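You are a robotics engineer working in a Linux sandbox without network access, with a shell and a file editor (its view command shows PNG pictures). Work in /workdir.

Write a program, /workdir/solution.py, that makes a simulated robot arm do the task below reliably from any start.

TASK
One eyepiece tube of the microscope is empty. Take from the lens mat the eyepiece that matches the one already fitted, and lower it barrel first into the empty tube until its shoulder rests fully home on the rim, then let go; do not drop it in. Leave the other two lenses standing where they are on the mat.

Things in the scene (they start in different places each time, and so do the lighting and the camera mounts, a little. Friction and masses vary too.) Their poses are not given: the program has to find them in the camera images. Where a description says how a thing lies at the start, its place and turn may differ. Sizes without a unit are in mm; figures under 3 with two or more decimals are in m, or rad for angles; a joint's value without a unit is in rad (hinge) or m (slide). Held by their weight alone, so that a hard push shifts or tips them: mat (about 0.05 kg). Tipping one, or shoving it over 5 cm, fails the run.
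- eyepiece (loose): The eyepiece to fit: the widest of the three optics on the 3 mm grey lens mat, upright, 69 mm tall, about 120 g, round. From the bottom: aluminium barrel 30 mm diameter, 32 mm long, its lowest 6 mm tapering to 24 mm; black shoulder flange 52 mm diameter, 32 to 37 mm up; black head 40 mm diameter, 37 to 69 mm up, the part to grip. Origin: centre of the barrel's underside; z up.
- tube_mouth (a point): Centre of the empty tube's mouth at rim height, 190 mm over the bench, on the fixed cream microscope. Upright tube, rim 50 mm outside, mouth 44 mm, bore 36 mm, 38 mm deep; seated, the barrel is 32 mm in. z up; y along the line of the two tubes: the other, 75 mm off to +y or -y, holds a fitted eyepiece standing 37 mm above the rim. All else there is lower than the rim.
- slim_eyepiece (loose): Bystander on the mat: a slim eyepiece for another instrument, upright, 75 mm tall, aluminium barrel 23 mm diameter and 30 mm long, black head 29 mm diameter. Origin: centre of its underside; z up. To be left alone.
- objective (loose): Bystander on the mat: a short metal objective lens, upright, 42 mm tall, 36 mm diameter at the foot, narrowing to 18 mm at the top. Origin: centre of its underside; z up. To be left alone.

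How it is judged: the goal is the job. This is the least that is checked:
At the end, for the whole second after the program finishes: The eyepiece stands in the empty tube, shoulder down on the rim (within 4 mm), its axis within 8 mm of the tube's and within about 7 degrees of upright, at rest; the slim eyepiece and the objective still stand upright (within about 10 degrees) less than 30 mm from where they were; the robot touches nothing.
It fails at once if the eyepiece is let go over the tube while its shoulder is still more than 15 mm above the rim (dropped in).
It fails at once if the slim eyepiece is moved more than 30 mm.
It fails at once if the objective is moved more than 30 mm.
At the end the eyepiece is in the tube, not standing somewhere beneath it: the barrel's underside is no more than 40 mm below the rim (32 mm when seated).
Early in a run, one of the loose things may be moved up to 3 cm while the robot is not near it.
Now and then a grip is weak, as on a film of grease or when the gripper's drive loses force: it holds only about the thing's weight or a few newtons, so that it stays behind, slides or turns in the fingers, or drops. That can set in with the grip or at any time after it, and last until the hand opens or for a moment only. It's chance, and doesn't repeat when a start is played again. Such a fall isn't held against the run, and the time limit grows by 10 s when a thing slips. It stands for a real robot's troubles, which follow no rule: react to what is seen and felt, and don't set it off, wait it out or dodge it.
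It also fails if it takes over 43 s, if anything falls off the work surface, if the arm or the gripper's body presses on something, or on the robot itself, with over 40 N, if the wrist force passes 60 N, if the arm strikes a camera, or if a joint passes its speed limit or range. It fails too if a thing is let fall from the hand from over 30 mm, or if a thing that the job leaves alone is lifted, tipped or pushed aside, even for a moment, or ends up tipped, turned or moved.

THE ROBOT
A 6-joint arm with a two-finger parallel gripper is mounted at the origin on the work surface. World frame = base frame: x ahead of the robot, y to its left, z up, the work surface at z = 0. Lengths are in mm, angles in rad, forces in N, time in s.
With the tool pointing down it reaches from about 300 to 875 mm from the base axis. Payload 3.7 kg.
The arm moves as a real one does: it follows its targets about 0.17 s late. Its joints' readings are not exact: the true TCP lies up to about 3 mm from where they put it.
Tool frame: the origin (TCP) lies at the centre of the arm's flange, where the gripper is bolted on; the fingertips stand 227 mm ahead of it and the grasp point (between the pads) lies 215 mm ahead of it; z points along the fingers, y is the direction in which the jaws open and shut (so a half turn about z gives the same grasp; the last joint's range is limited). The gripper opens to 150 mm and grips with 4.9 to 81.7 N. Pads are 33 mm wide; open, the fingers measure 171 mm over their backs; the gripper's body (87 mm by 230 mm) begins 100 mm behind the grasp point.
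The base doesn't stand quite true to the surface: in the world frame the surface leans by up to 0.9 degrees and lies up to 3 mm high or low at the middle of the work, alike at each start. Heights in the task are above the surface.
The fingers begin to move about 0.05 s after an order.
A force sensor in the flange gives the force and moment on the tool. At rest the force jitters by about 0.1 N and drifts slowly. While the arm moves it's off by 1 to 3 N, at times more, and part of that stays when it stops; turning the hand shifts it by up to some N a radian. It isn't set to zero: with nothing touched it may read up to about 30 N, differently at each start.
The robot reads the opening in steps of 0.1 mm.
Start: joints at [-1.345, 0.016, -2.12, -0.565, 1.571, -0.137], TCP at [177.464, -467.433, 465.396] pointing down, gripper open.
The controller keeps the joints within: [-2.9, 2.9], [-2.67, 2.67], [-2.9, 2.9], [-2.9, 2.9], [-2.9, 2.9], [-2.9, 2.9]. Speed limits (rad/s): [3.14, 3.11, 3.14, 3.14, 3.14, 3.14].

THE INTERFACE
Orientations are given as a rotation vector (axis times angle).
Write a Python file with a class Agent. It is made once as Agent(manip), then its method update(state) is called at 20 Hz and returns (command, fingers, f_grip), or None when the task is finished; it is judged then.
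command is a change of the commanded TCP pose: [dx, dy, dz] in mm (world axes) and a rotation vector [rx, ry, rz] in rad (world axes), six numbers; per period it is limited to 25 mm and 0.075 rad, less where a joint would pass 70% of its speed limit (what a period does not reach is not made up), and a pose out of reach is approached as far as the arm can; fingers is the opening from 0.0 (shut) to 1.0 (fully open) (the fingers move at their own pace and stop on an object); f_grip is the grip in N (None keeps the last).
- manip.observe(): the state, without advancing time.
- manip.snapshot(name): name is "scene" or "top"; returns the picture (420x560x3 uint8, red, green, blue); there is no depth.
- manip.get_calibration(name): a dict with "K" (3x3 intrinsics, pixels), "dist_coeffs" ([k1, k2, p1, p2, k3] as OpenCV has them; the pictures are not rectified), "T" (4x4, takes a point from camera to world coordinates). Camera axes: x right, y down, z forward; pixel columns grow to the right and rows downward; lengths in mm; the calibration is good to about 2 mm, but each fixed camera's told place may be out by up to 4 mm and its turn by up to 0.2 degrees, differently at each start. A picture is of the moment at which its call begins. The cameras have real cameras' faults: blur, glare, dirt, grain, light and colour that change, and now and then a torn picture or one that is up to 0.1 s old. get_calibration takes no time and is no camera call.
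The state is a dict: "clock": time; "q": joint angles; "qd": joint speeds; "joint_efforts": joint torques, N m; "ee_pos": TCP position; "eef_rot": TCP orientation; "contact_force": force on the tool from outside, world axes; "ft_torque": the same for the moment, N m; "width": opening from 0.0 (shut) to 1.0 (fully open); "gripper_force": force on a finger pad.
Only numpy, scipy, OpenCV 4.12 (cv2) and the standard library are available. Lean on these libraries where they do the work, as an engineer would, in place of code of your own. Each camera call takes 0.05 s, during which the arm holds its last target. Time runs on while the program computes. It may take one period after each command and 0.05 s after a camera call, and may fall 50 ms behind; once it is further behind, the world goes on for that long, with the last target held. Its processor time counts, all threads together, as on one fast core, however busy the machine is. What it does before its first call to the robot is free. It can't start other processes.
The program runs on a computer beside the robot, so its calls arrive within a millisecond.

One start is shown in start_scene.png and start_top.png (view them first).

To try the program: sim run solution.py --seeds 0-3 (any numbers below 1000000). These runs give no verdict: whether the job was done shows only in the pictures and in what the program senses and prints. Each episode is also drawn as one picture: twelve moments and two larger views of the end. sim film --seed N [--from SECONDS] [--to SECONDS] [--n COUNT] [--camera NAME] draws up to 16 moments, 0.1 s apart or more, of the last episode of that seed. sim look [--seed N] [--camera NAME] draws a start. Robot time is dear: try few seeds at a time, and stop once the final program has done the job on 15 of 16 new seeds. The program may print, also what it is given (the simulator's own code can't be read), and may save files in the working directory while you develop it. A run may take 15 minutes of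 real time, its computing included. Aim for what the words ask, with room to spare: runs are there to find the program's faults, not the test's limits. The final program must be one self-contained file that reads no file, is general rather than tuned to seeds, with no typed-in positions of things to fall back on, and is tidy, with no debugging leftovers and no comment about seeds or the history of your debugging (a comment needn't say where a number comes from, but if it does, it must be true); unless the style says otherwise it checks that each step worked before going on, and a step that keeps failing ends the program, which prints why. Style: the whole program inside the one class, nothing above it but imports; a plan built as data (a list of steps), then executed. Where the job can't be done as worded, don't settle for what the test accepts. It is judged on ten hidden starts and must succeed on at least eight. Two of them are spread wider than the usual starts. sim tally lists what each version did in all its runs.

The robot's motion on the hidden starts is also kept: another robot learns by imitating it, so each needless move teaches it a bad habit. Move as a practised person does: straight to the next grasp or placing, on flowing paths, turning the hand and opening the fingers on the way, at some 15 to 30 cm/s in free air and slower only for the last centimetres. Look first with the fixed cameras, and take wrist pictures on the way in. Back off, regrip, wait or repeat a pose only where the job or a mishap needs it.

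View /workdir/start_scene.png

View /workdir/start_top.png

```bash
cd /workdir; ls -la; sim --help; sim run --help; sim look --help; sim film --help; nproc; python -V
```

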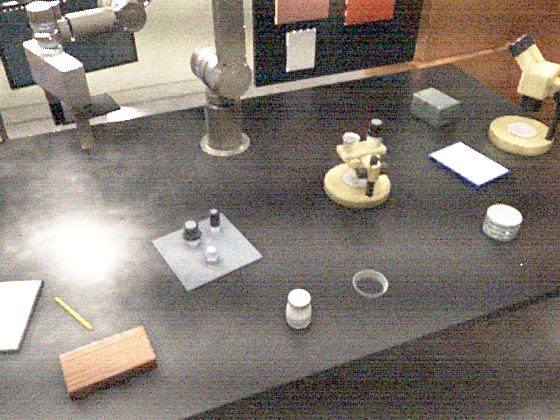

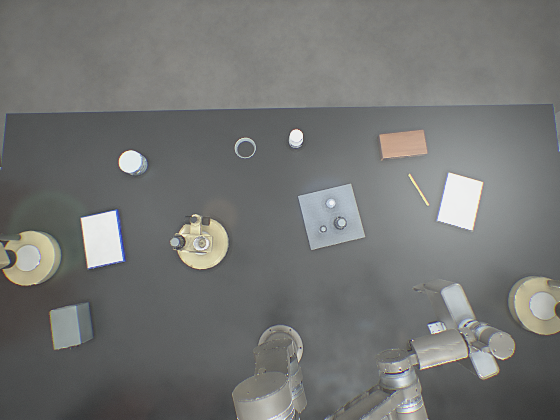

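```text
total 808
drwxr-xr-x  3 agent agent   4096 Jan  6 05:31 .
drwxr-xr-x 23 root  root    4096 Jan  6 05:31 ..
drwxr-xr-x  2 agent agent   4096 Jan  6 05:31 pics
-rw-r--r--  1 agent agent 506213 Jan  1  1970 start_scene.png
-rw-r--r--  1 agent agent 306863 Jan  1  1970 start_top.png
usage: sim [-h] {run,look,film,tally} ...

positional arguments:
  {run,look,film,tally}

options:
  -h, --help            show this help message and exit
usage: sim run [-h] [--seeds SEEDS] [--film] program

positional arguments:
  program

options:
  -h, --help     show this help message and exit
  --seeds SEEDS
  --film
usage: sim look [-h] [--seed SEED] [--camera CAMERA]

options:
  -h, --help       show this help message and exit
  --seed SEED
  --camera CAMERA
usage: sim film [-h] [--seed SEED] [--from START] [--to STOP] [--n N]
                [--camera CAMERA]

options:
  -h, --help       show this help message and exit
  --seed SEED
  --from START
  --to STOP
  --n N
  --camera CAMERA
4
Python 3.13.15
```

```bash
cd /workdir; mkdir -p data; cat > grab.py <<'E'
import numpy as np, time, pickle, glob
class Agent:
    def __init__(s, m):
        s.m=m
    def update(s, st):
        m=s.m
        d={'st':st}
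        for c in ('top','scene'):
            d[c+'_cal']=m.get_calibration(c); d[c]=[]
        for i in range(8):
            for c in ('top','scene'): d[c].append(m.snapshot(c))
        n=len(glob.glob('data/g*.pkl'))
        pickle.dump(d,open('data/g%02d.pkl'%n,'wb'))
        if n==0: print(st, d['top_cal'], d['scene_cal'])
        return None
E
time sim run grab.py --seeds 0-3; ls data pics; sim look --seed 5; sim tally
```

```text
seed 0: ran (2.1 s)
  peaks (forces smoothed over 0.04 s; joint_speed as a share of its limit): {'wrist_N': 0.02, 'joint_speed': 0.0}
seed 1: ran (2.1 s)
  peaks (forces smoothed over 0.04 s; joint_speed as a share of its limit): {'wrist_N': 0.02, 'joint_speed': 0.0}
seed 2: ran (2.1 s)
  peaks (forces smoothed over 0.04 s; joint_speed as a share of its limit): {'wrist_N': 0.02, 'joint_speed': 0.0}
  printed:
    {'clock': 0.0, 'q': array([-1.3447695 ,  0.01640629, -2.11961123, -0.56426708,  1.57078913,
           -0.13677673]), 'qd': array([-0.00042198, -0.00034595,  0.00041449,  0.00059743,  0.00055821,
           -0.00090437]), 'joint_efforts': array([-1.41138071e-01, -1.69770901e+01,  1.83590723e+01, -4.80446919e+00,
           -1.22128894e-02, -1.87275875e-02]), 'ee_pos': array([ 177.48851783, -467.47436697,  465.07559795]), 'eef_rot': array([-2.58523277e+00,  1.78386176e+00,  1.11337483e-03]), 'contact_force': array([-0.22077005, -1.65242095, -7.2799868 ]), 'ft_torque': array([ 0.04331877, -0.10728933,  0.02490937]), 'gripper_force': 0.0, 'width': 1.0002666666666669} {'K': array([[320.88875,   0.     , 280.62   ],
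           [  0.     , 320.94125, 202.71   ],
           [  0.     ,   0.     ,   1.     ]]), 'dist_coeffs': array([-3.283e-02,  3.659e-02, -2.300e-04,  3.000e-05, -1.260e-02]), 'T': array([[ 1.46916394e-02, -9.85844642e-01,  1.67016459e-01,
             3.70937990e+02],
           [-9.99777737e-01, -1.70095151e-02, -1.24560494e-02,
            -1.08855222e+01],
           [ 1.51205986e-02, -1.66796338e-01, -9.85875423e-01,
             1.28421525e+03],
           [ 0.00000000e+00,  0.00000000e+00,  0.00000000e+00,
             1.00000000e+00]])} {'K': array([[539.58333333,   0.        , 279.5       ],
           [  0.        , 539.58333333, 209.5       ],
           [  0.        ,   0.        ,   1.        ]]), 'dist_coeffs': array([0., 0., 0., 0., 0.]), 'T': array([[ 3.68306527e-01,  5.82607510e-01, -7.24512797e-01,
             1.56732067e+03],
           [ 9.29684680e-01, -2.35875508e-01,  2.82929569e-01,
            -4.16981647e+02],
           [-6.05793224e-03, -7.77773254e-01, -6.28515765e-01,
             9.90005551e+02],
           [ 0.00000000e+00,  0.00000000e+00,  0.00000000e+00,
             1.00000000e+00]])}
seed 3: ran (2.1 s)
  peaks (forces smoothed over 0.04 s; joint_speed as a share of its limit): {'wrist_N': 0.02, 'joint_speed': 0.0}
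4 run
data:
g00.pkl
g01.pkl
g02.pkl
g03.pkl

pics:
picture: /workdir/pics/look_1.png
version 1, grab.py: 4 runs, on seeds 0-3; peak wrist force 0 N, highest fall 0 mm, largest shift of a thing to be left alone 0 mm
The program as it stands hasn't run.

real	0m9.226s
user	0m0.033s
sys	0m0.000s
```

```bash
cd /workdir; cat > v.py <<'E'
import pickle,glob,cv2,numpy as np
rows=[]
for f in sorted(glob.glob('data/g*.pkl')):
    d=pickle.load(open(f,'rb'))
    print(d['top_cal']['T'][:3,3],d['scene_cal']['T'][:3,3], d['top_cal']['K'][0])
    rows.append(np.hstack([np.mean(d[c],0) for c in ('top','scene')]+[d['scene'][0]]))
cv2.imwrite('a.png',np.vstack(rows)[...,::-1].astype('uint8'))
E
python v.py
```

View /workdir/a.png

View /workdir/pics/look_1.png

```text
[ 370.9379896   -10.88552222 1284.21524502] [1567.32066569 -416.98164749  990.00555081] [320.88875   0.      280.62   ]
[ 361.27153474  -28.75635711 1280.88260368] [1549.37320183 -443.21322871  965.40286729] [320.88875   0.      280.62   ]
[ 384.19667822  -27.82417874 1285.37114487] [1565.89063611 -432.88718049  990.9282181 ] [320.88875   0.      280.62   ]
[ 376.37237873  -38.28407935 1258.15704104] [1547.3347175  -421.68283381 1002.1341122 ] [320.88875   0.      280.62   ]
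```

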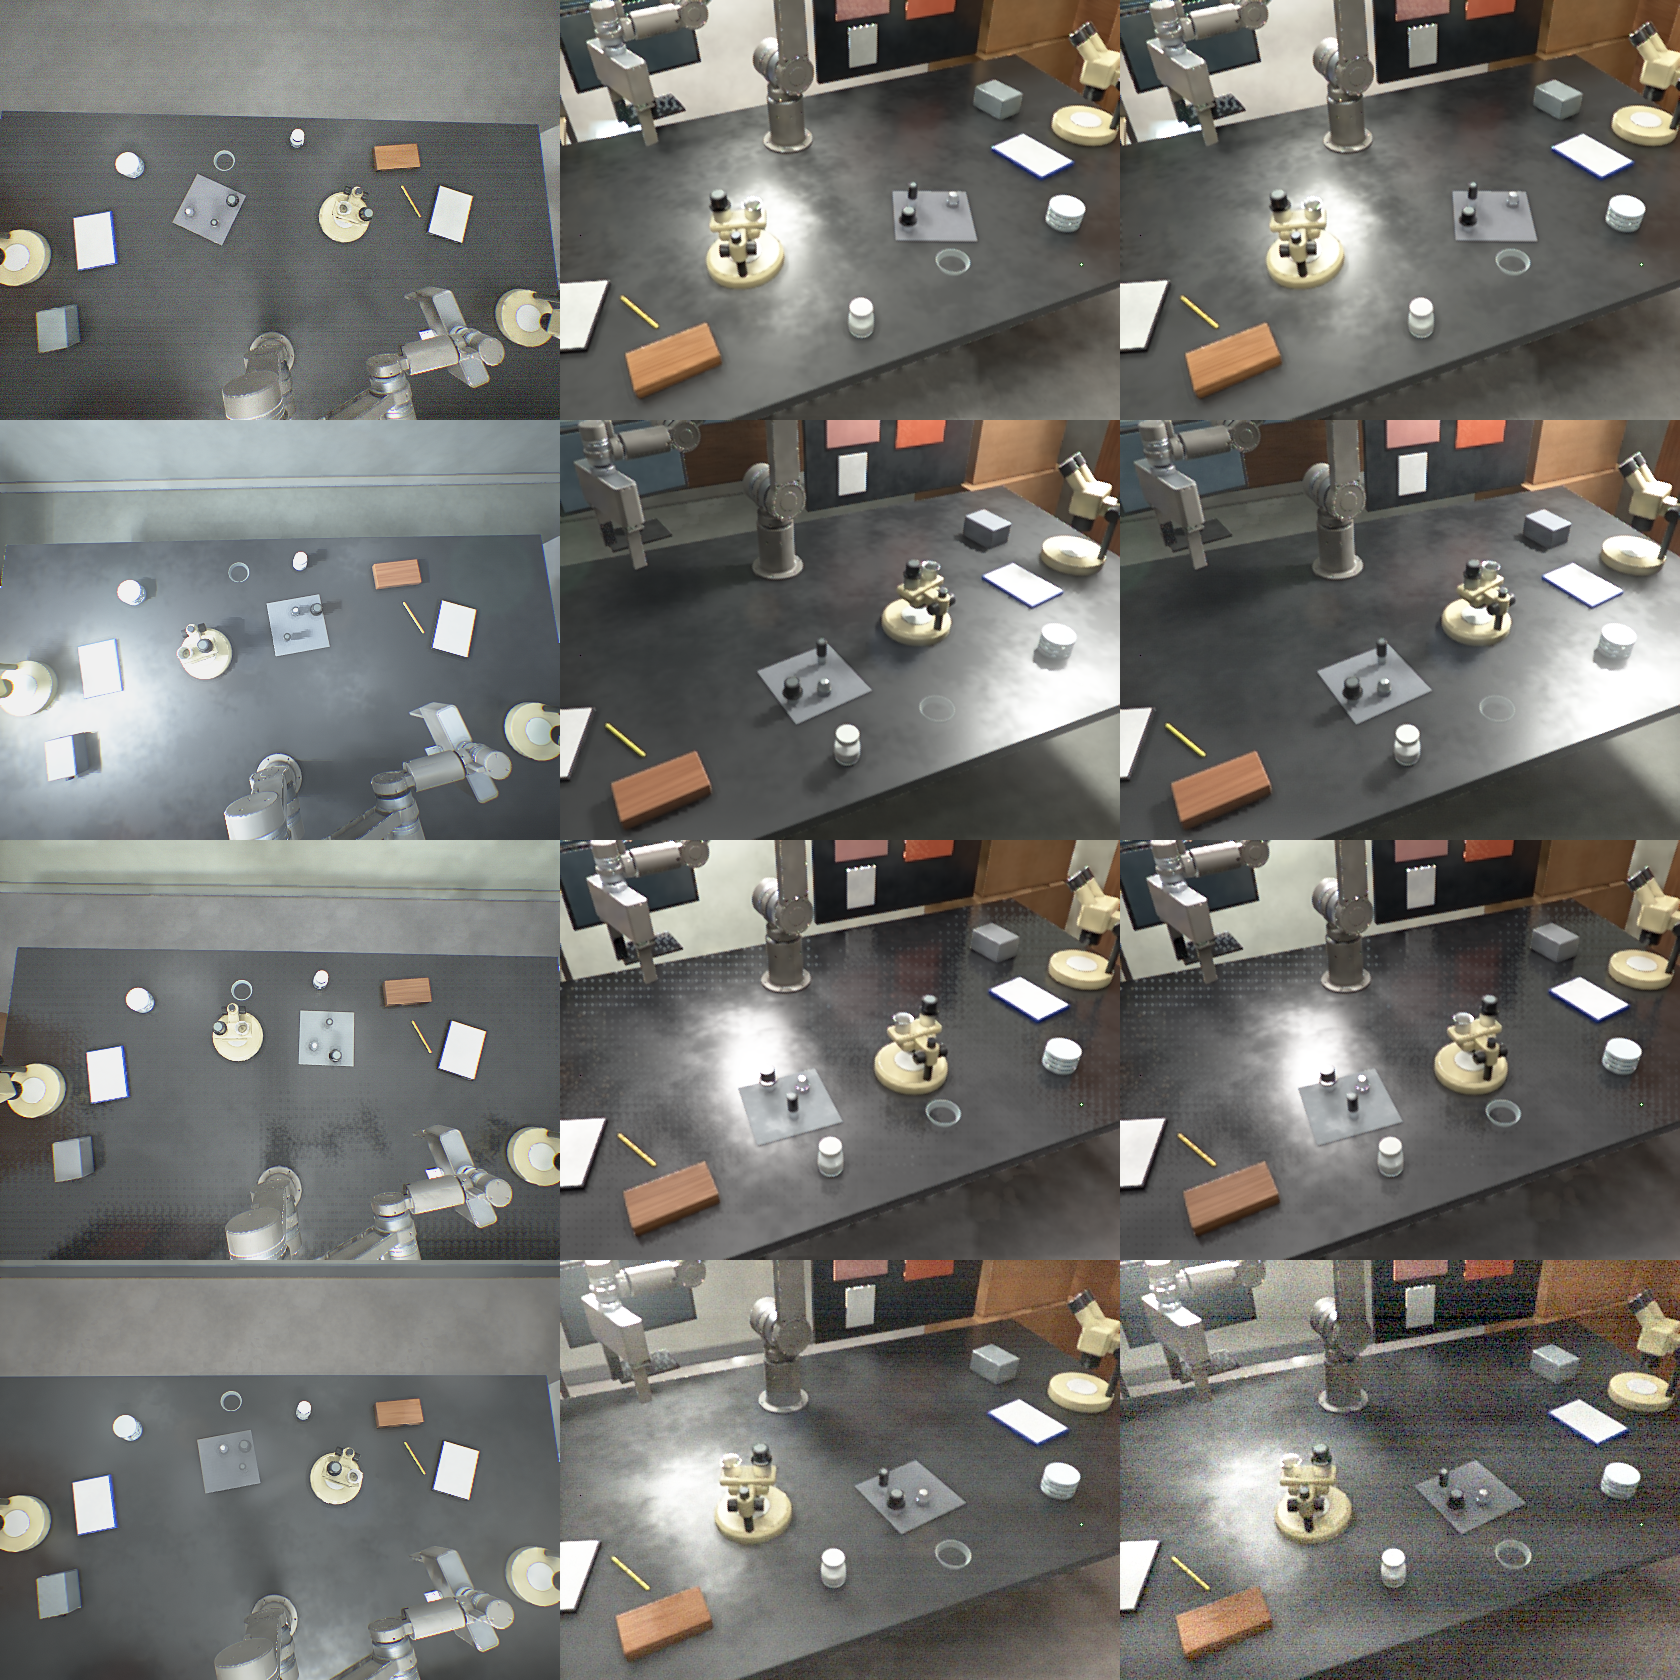

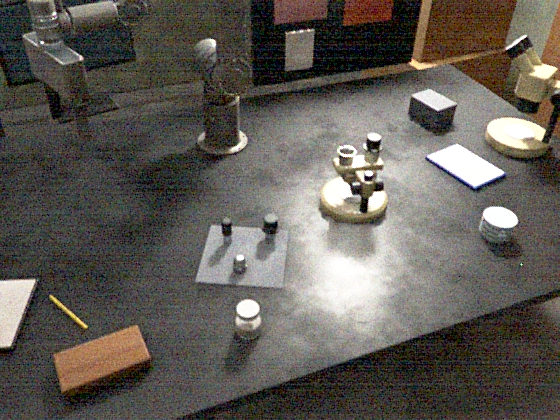

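```bash
cd /workdir; sed -i 's/range(8)/range(5)/; s/if n==0.*//; s|data/g%02d.pkl.%n|data/g%d.pkl'"'"'%int(abs(d["top_cal"]["T"][0,3])*1e4)|' grab.py; cat grab.py; sim run grab.py --seeds 4-23 | grep -c ran; ls data
cat > v.py <<'E'
import pickle,glob,cv2,numpy as np
rows=[]
def proj(cal,P):
    T=np.linalg.inv(cal['T']); return cv2.projectPoints(np.array(P,float).reshape(-1,3),cv2.Rodrigues(T[:3,:3])[0],T[:3,3],cal['K'],cal['dist_coeffs'])[0].reshape(-1,2)
for f in sorted(glob.glob('data/g*.pkl')):
    d=pickle.load(open(f,'rb'))
    a=np.mean(d['top'],0)[130:290,150:410]; b=np.mean(d['scene'],0)[110:320,120:440]
    rows.append(np.hstack([cv2.resize(a,None,fx=2.625,fy=2.625,interpolation=cv2.INTER_CUBIC),cv2.resize(b,None,fx=2,fy=2,interpolation=cv2.INTER_CUBIC)]))
for k in range(0,len(rows),4):
    cv2.imwrite('a%d.png'%(k//4),np.clip(np.vstack(rows[k:k+4])[...,::-1],0,255).astype('uint8'))
E
python v.py
```

View /workdir/a0.png

View /workdir/a1.png

View /workdir/a2.png

```text
import numpy as np, time, pickle, glob
class Agent:
    def __init__(s, m):
        s.m=m
    def update(s, st):
        m=s.m
        d={'st':st}
        for c in ('top','scene'):
            d[c+'_cal']=m.get_calibration(c); d[c]=[]
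        for i in range(5):
            for c in ('top','scene'): d[c].append(m.snapshot(c))
        n=len(glob.glob('data/g*.pkl'))
        pickle.dump(d,open('data/g%d.pkl'%int(abs(d["top_cal"]["T"][0,3])*1e4),'wb'))
        
        return None
20
g00.pkl
g01.pkl
g02.pkl
g03.pkl
g3586205.pkl
g3619048.pkl
g3661470.pkl
g3665427.pkl
g3682561.pkl
g3693216.pkl
g3702121.pkl
g3726070.pkl
g3803216.pkl
g3808956.pkl
g3832323.pkl
g3916919.pkl
g3921709.pkl
g3922472.pkl
g3925427.pkl
g3928131.pkl
g3945343.pkl
g3968584.pkl
g3982605.pkl
g3994261.pkl
```

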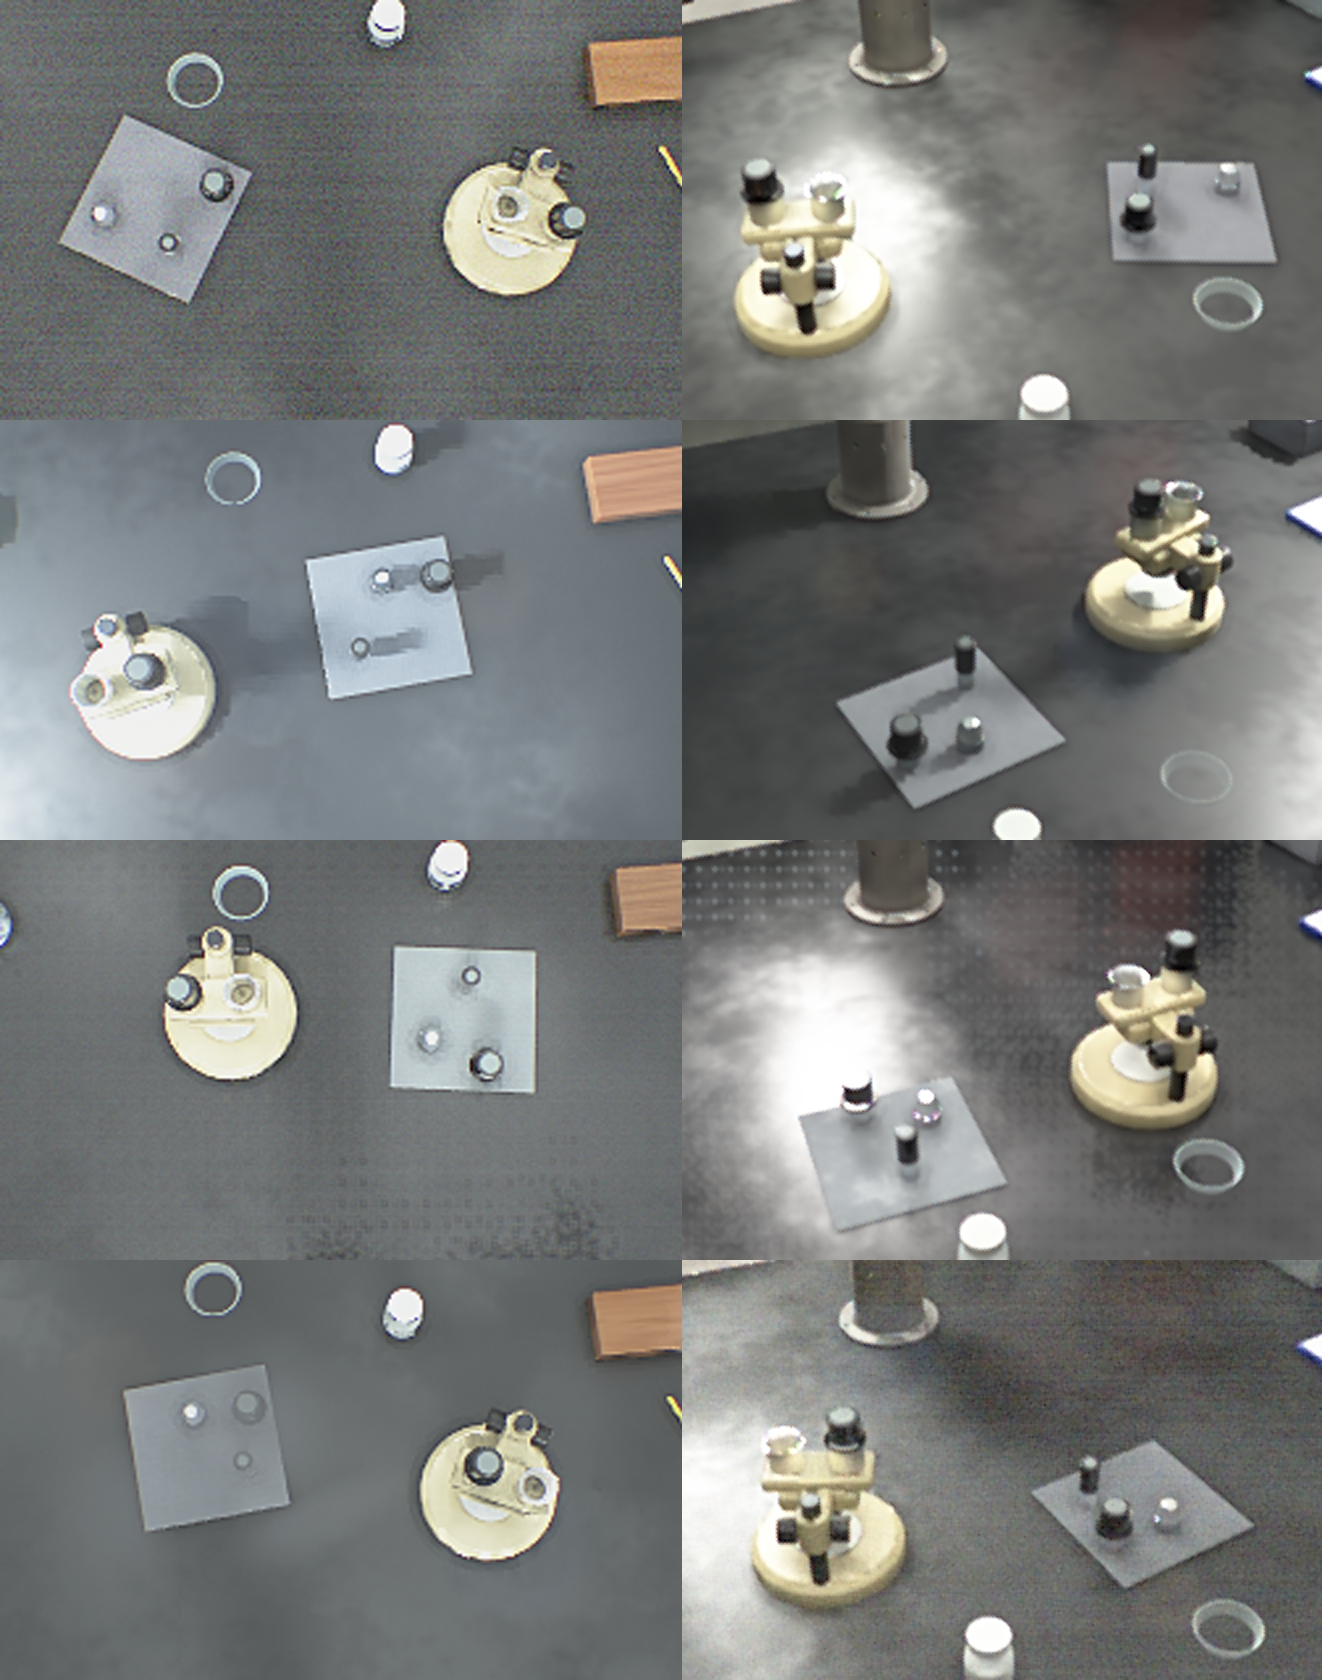

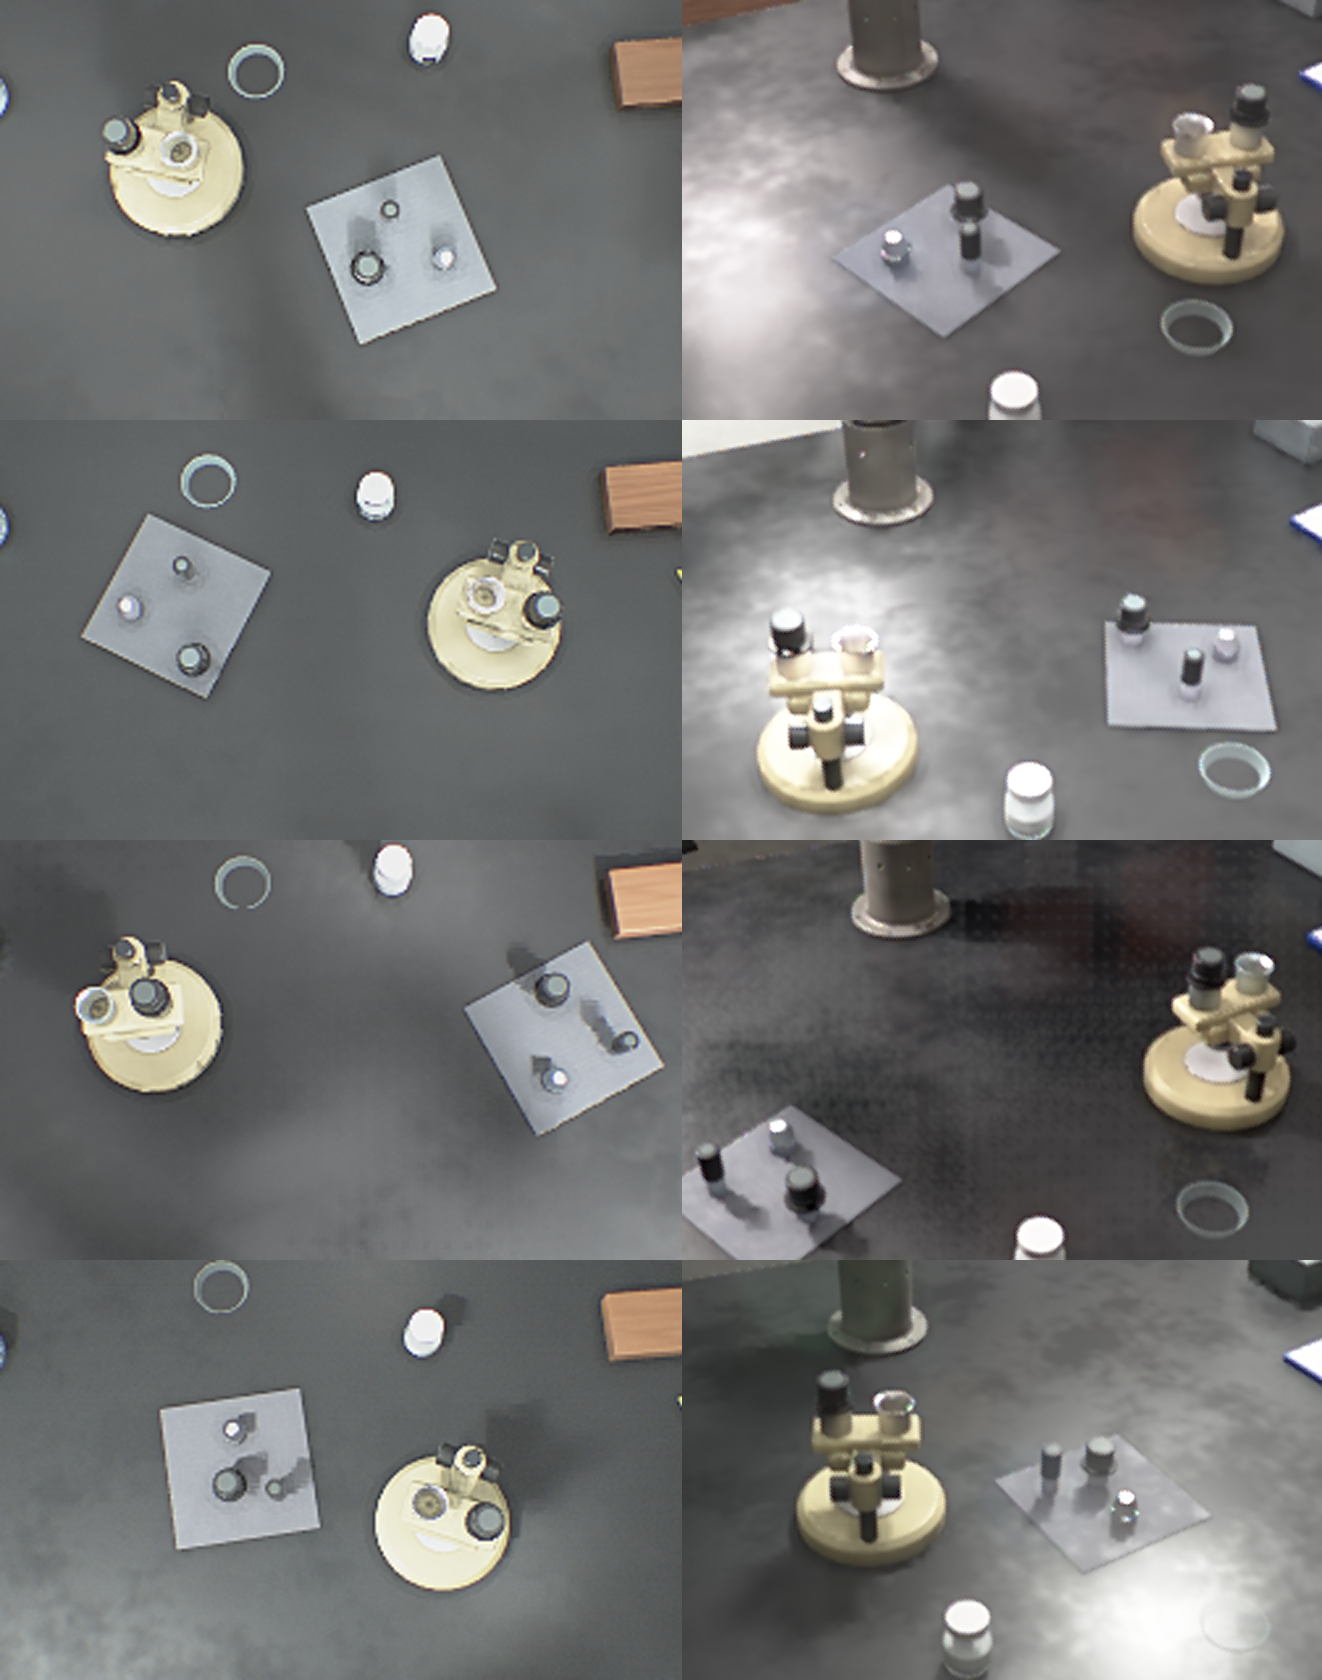

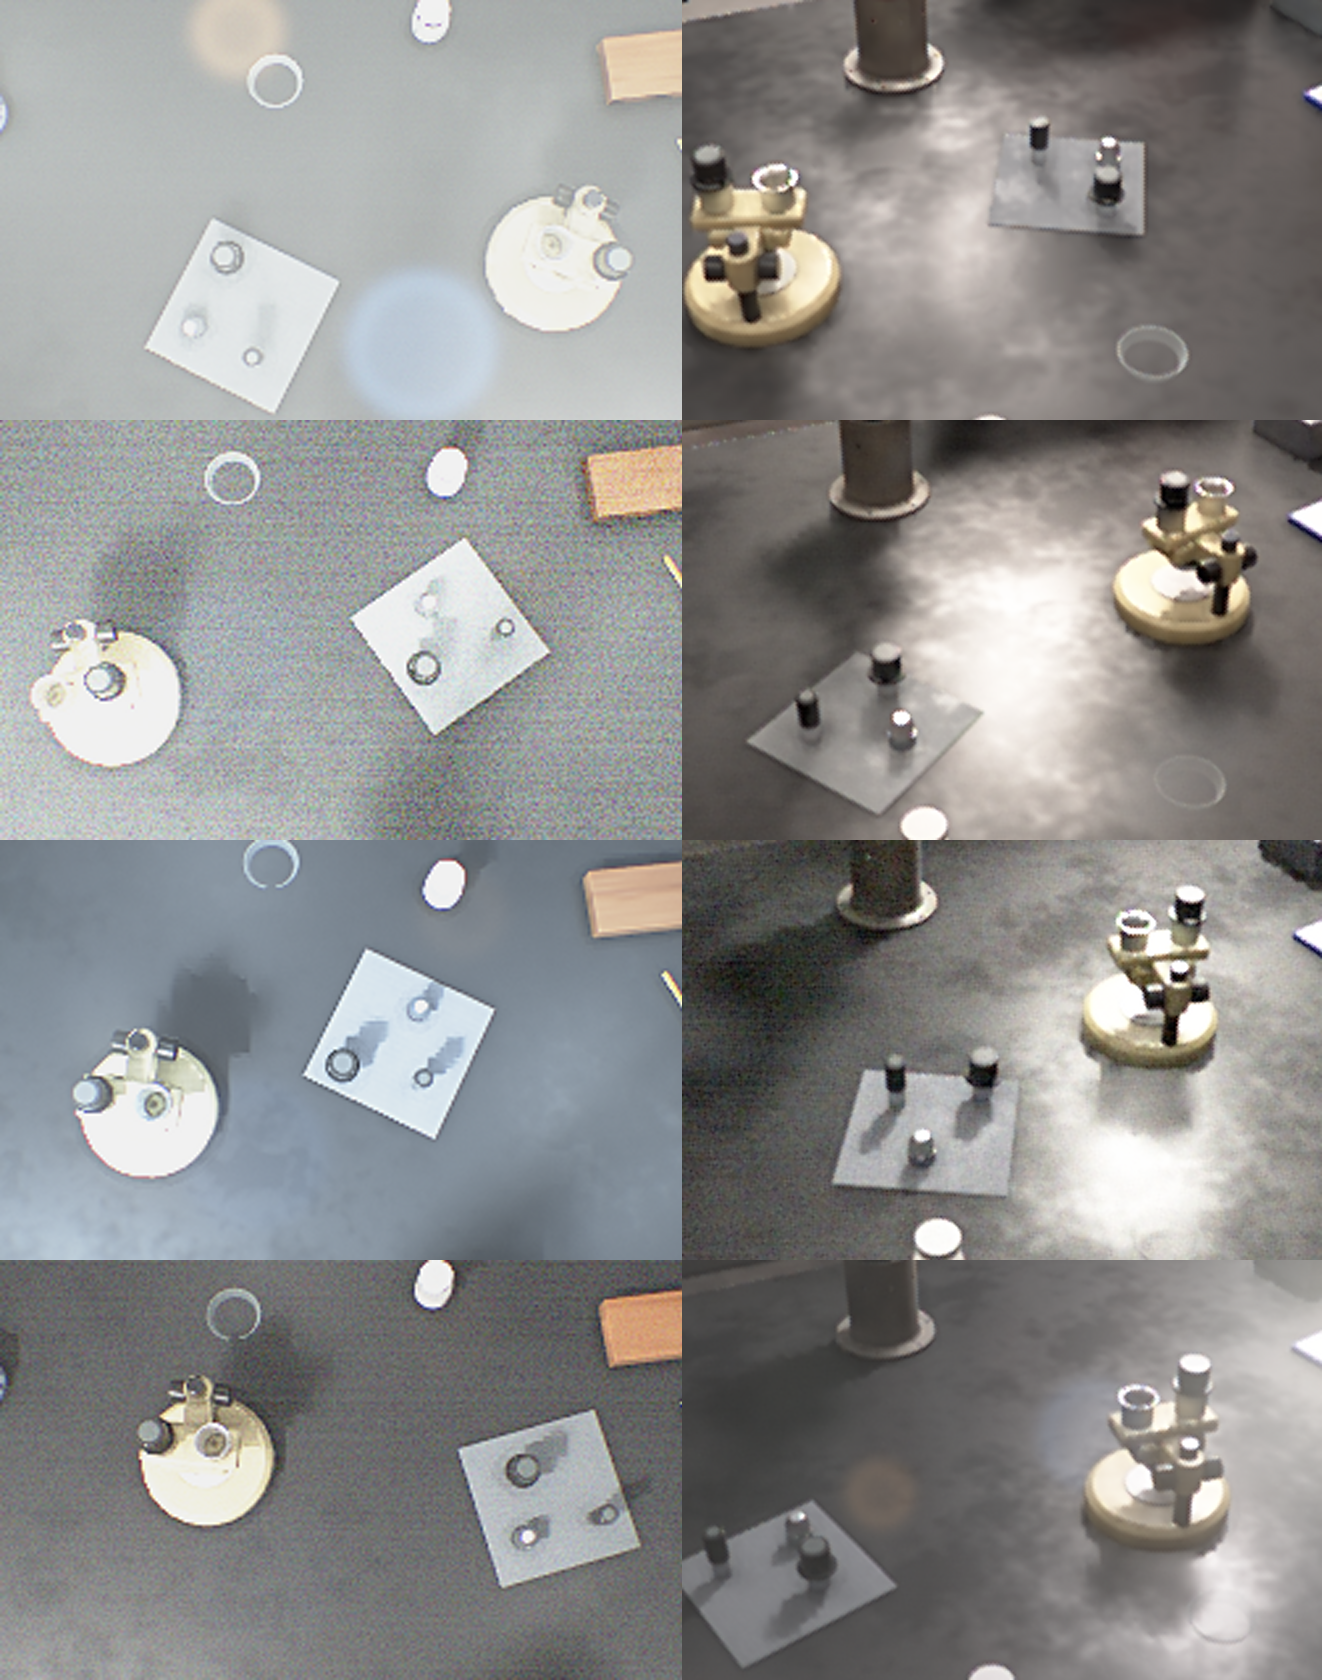

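View /workdir/a3.png

View /workdir/a4.png

View /workdir/a5.png

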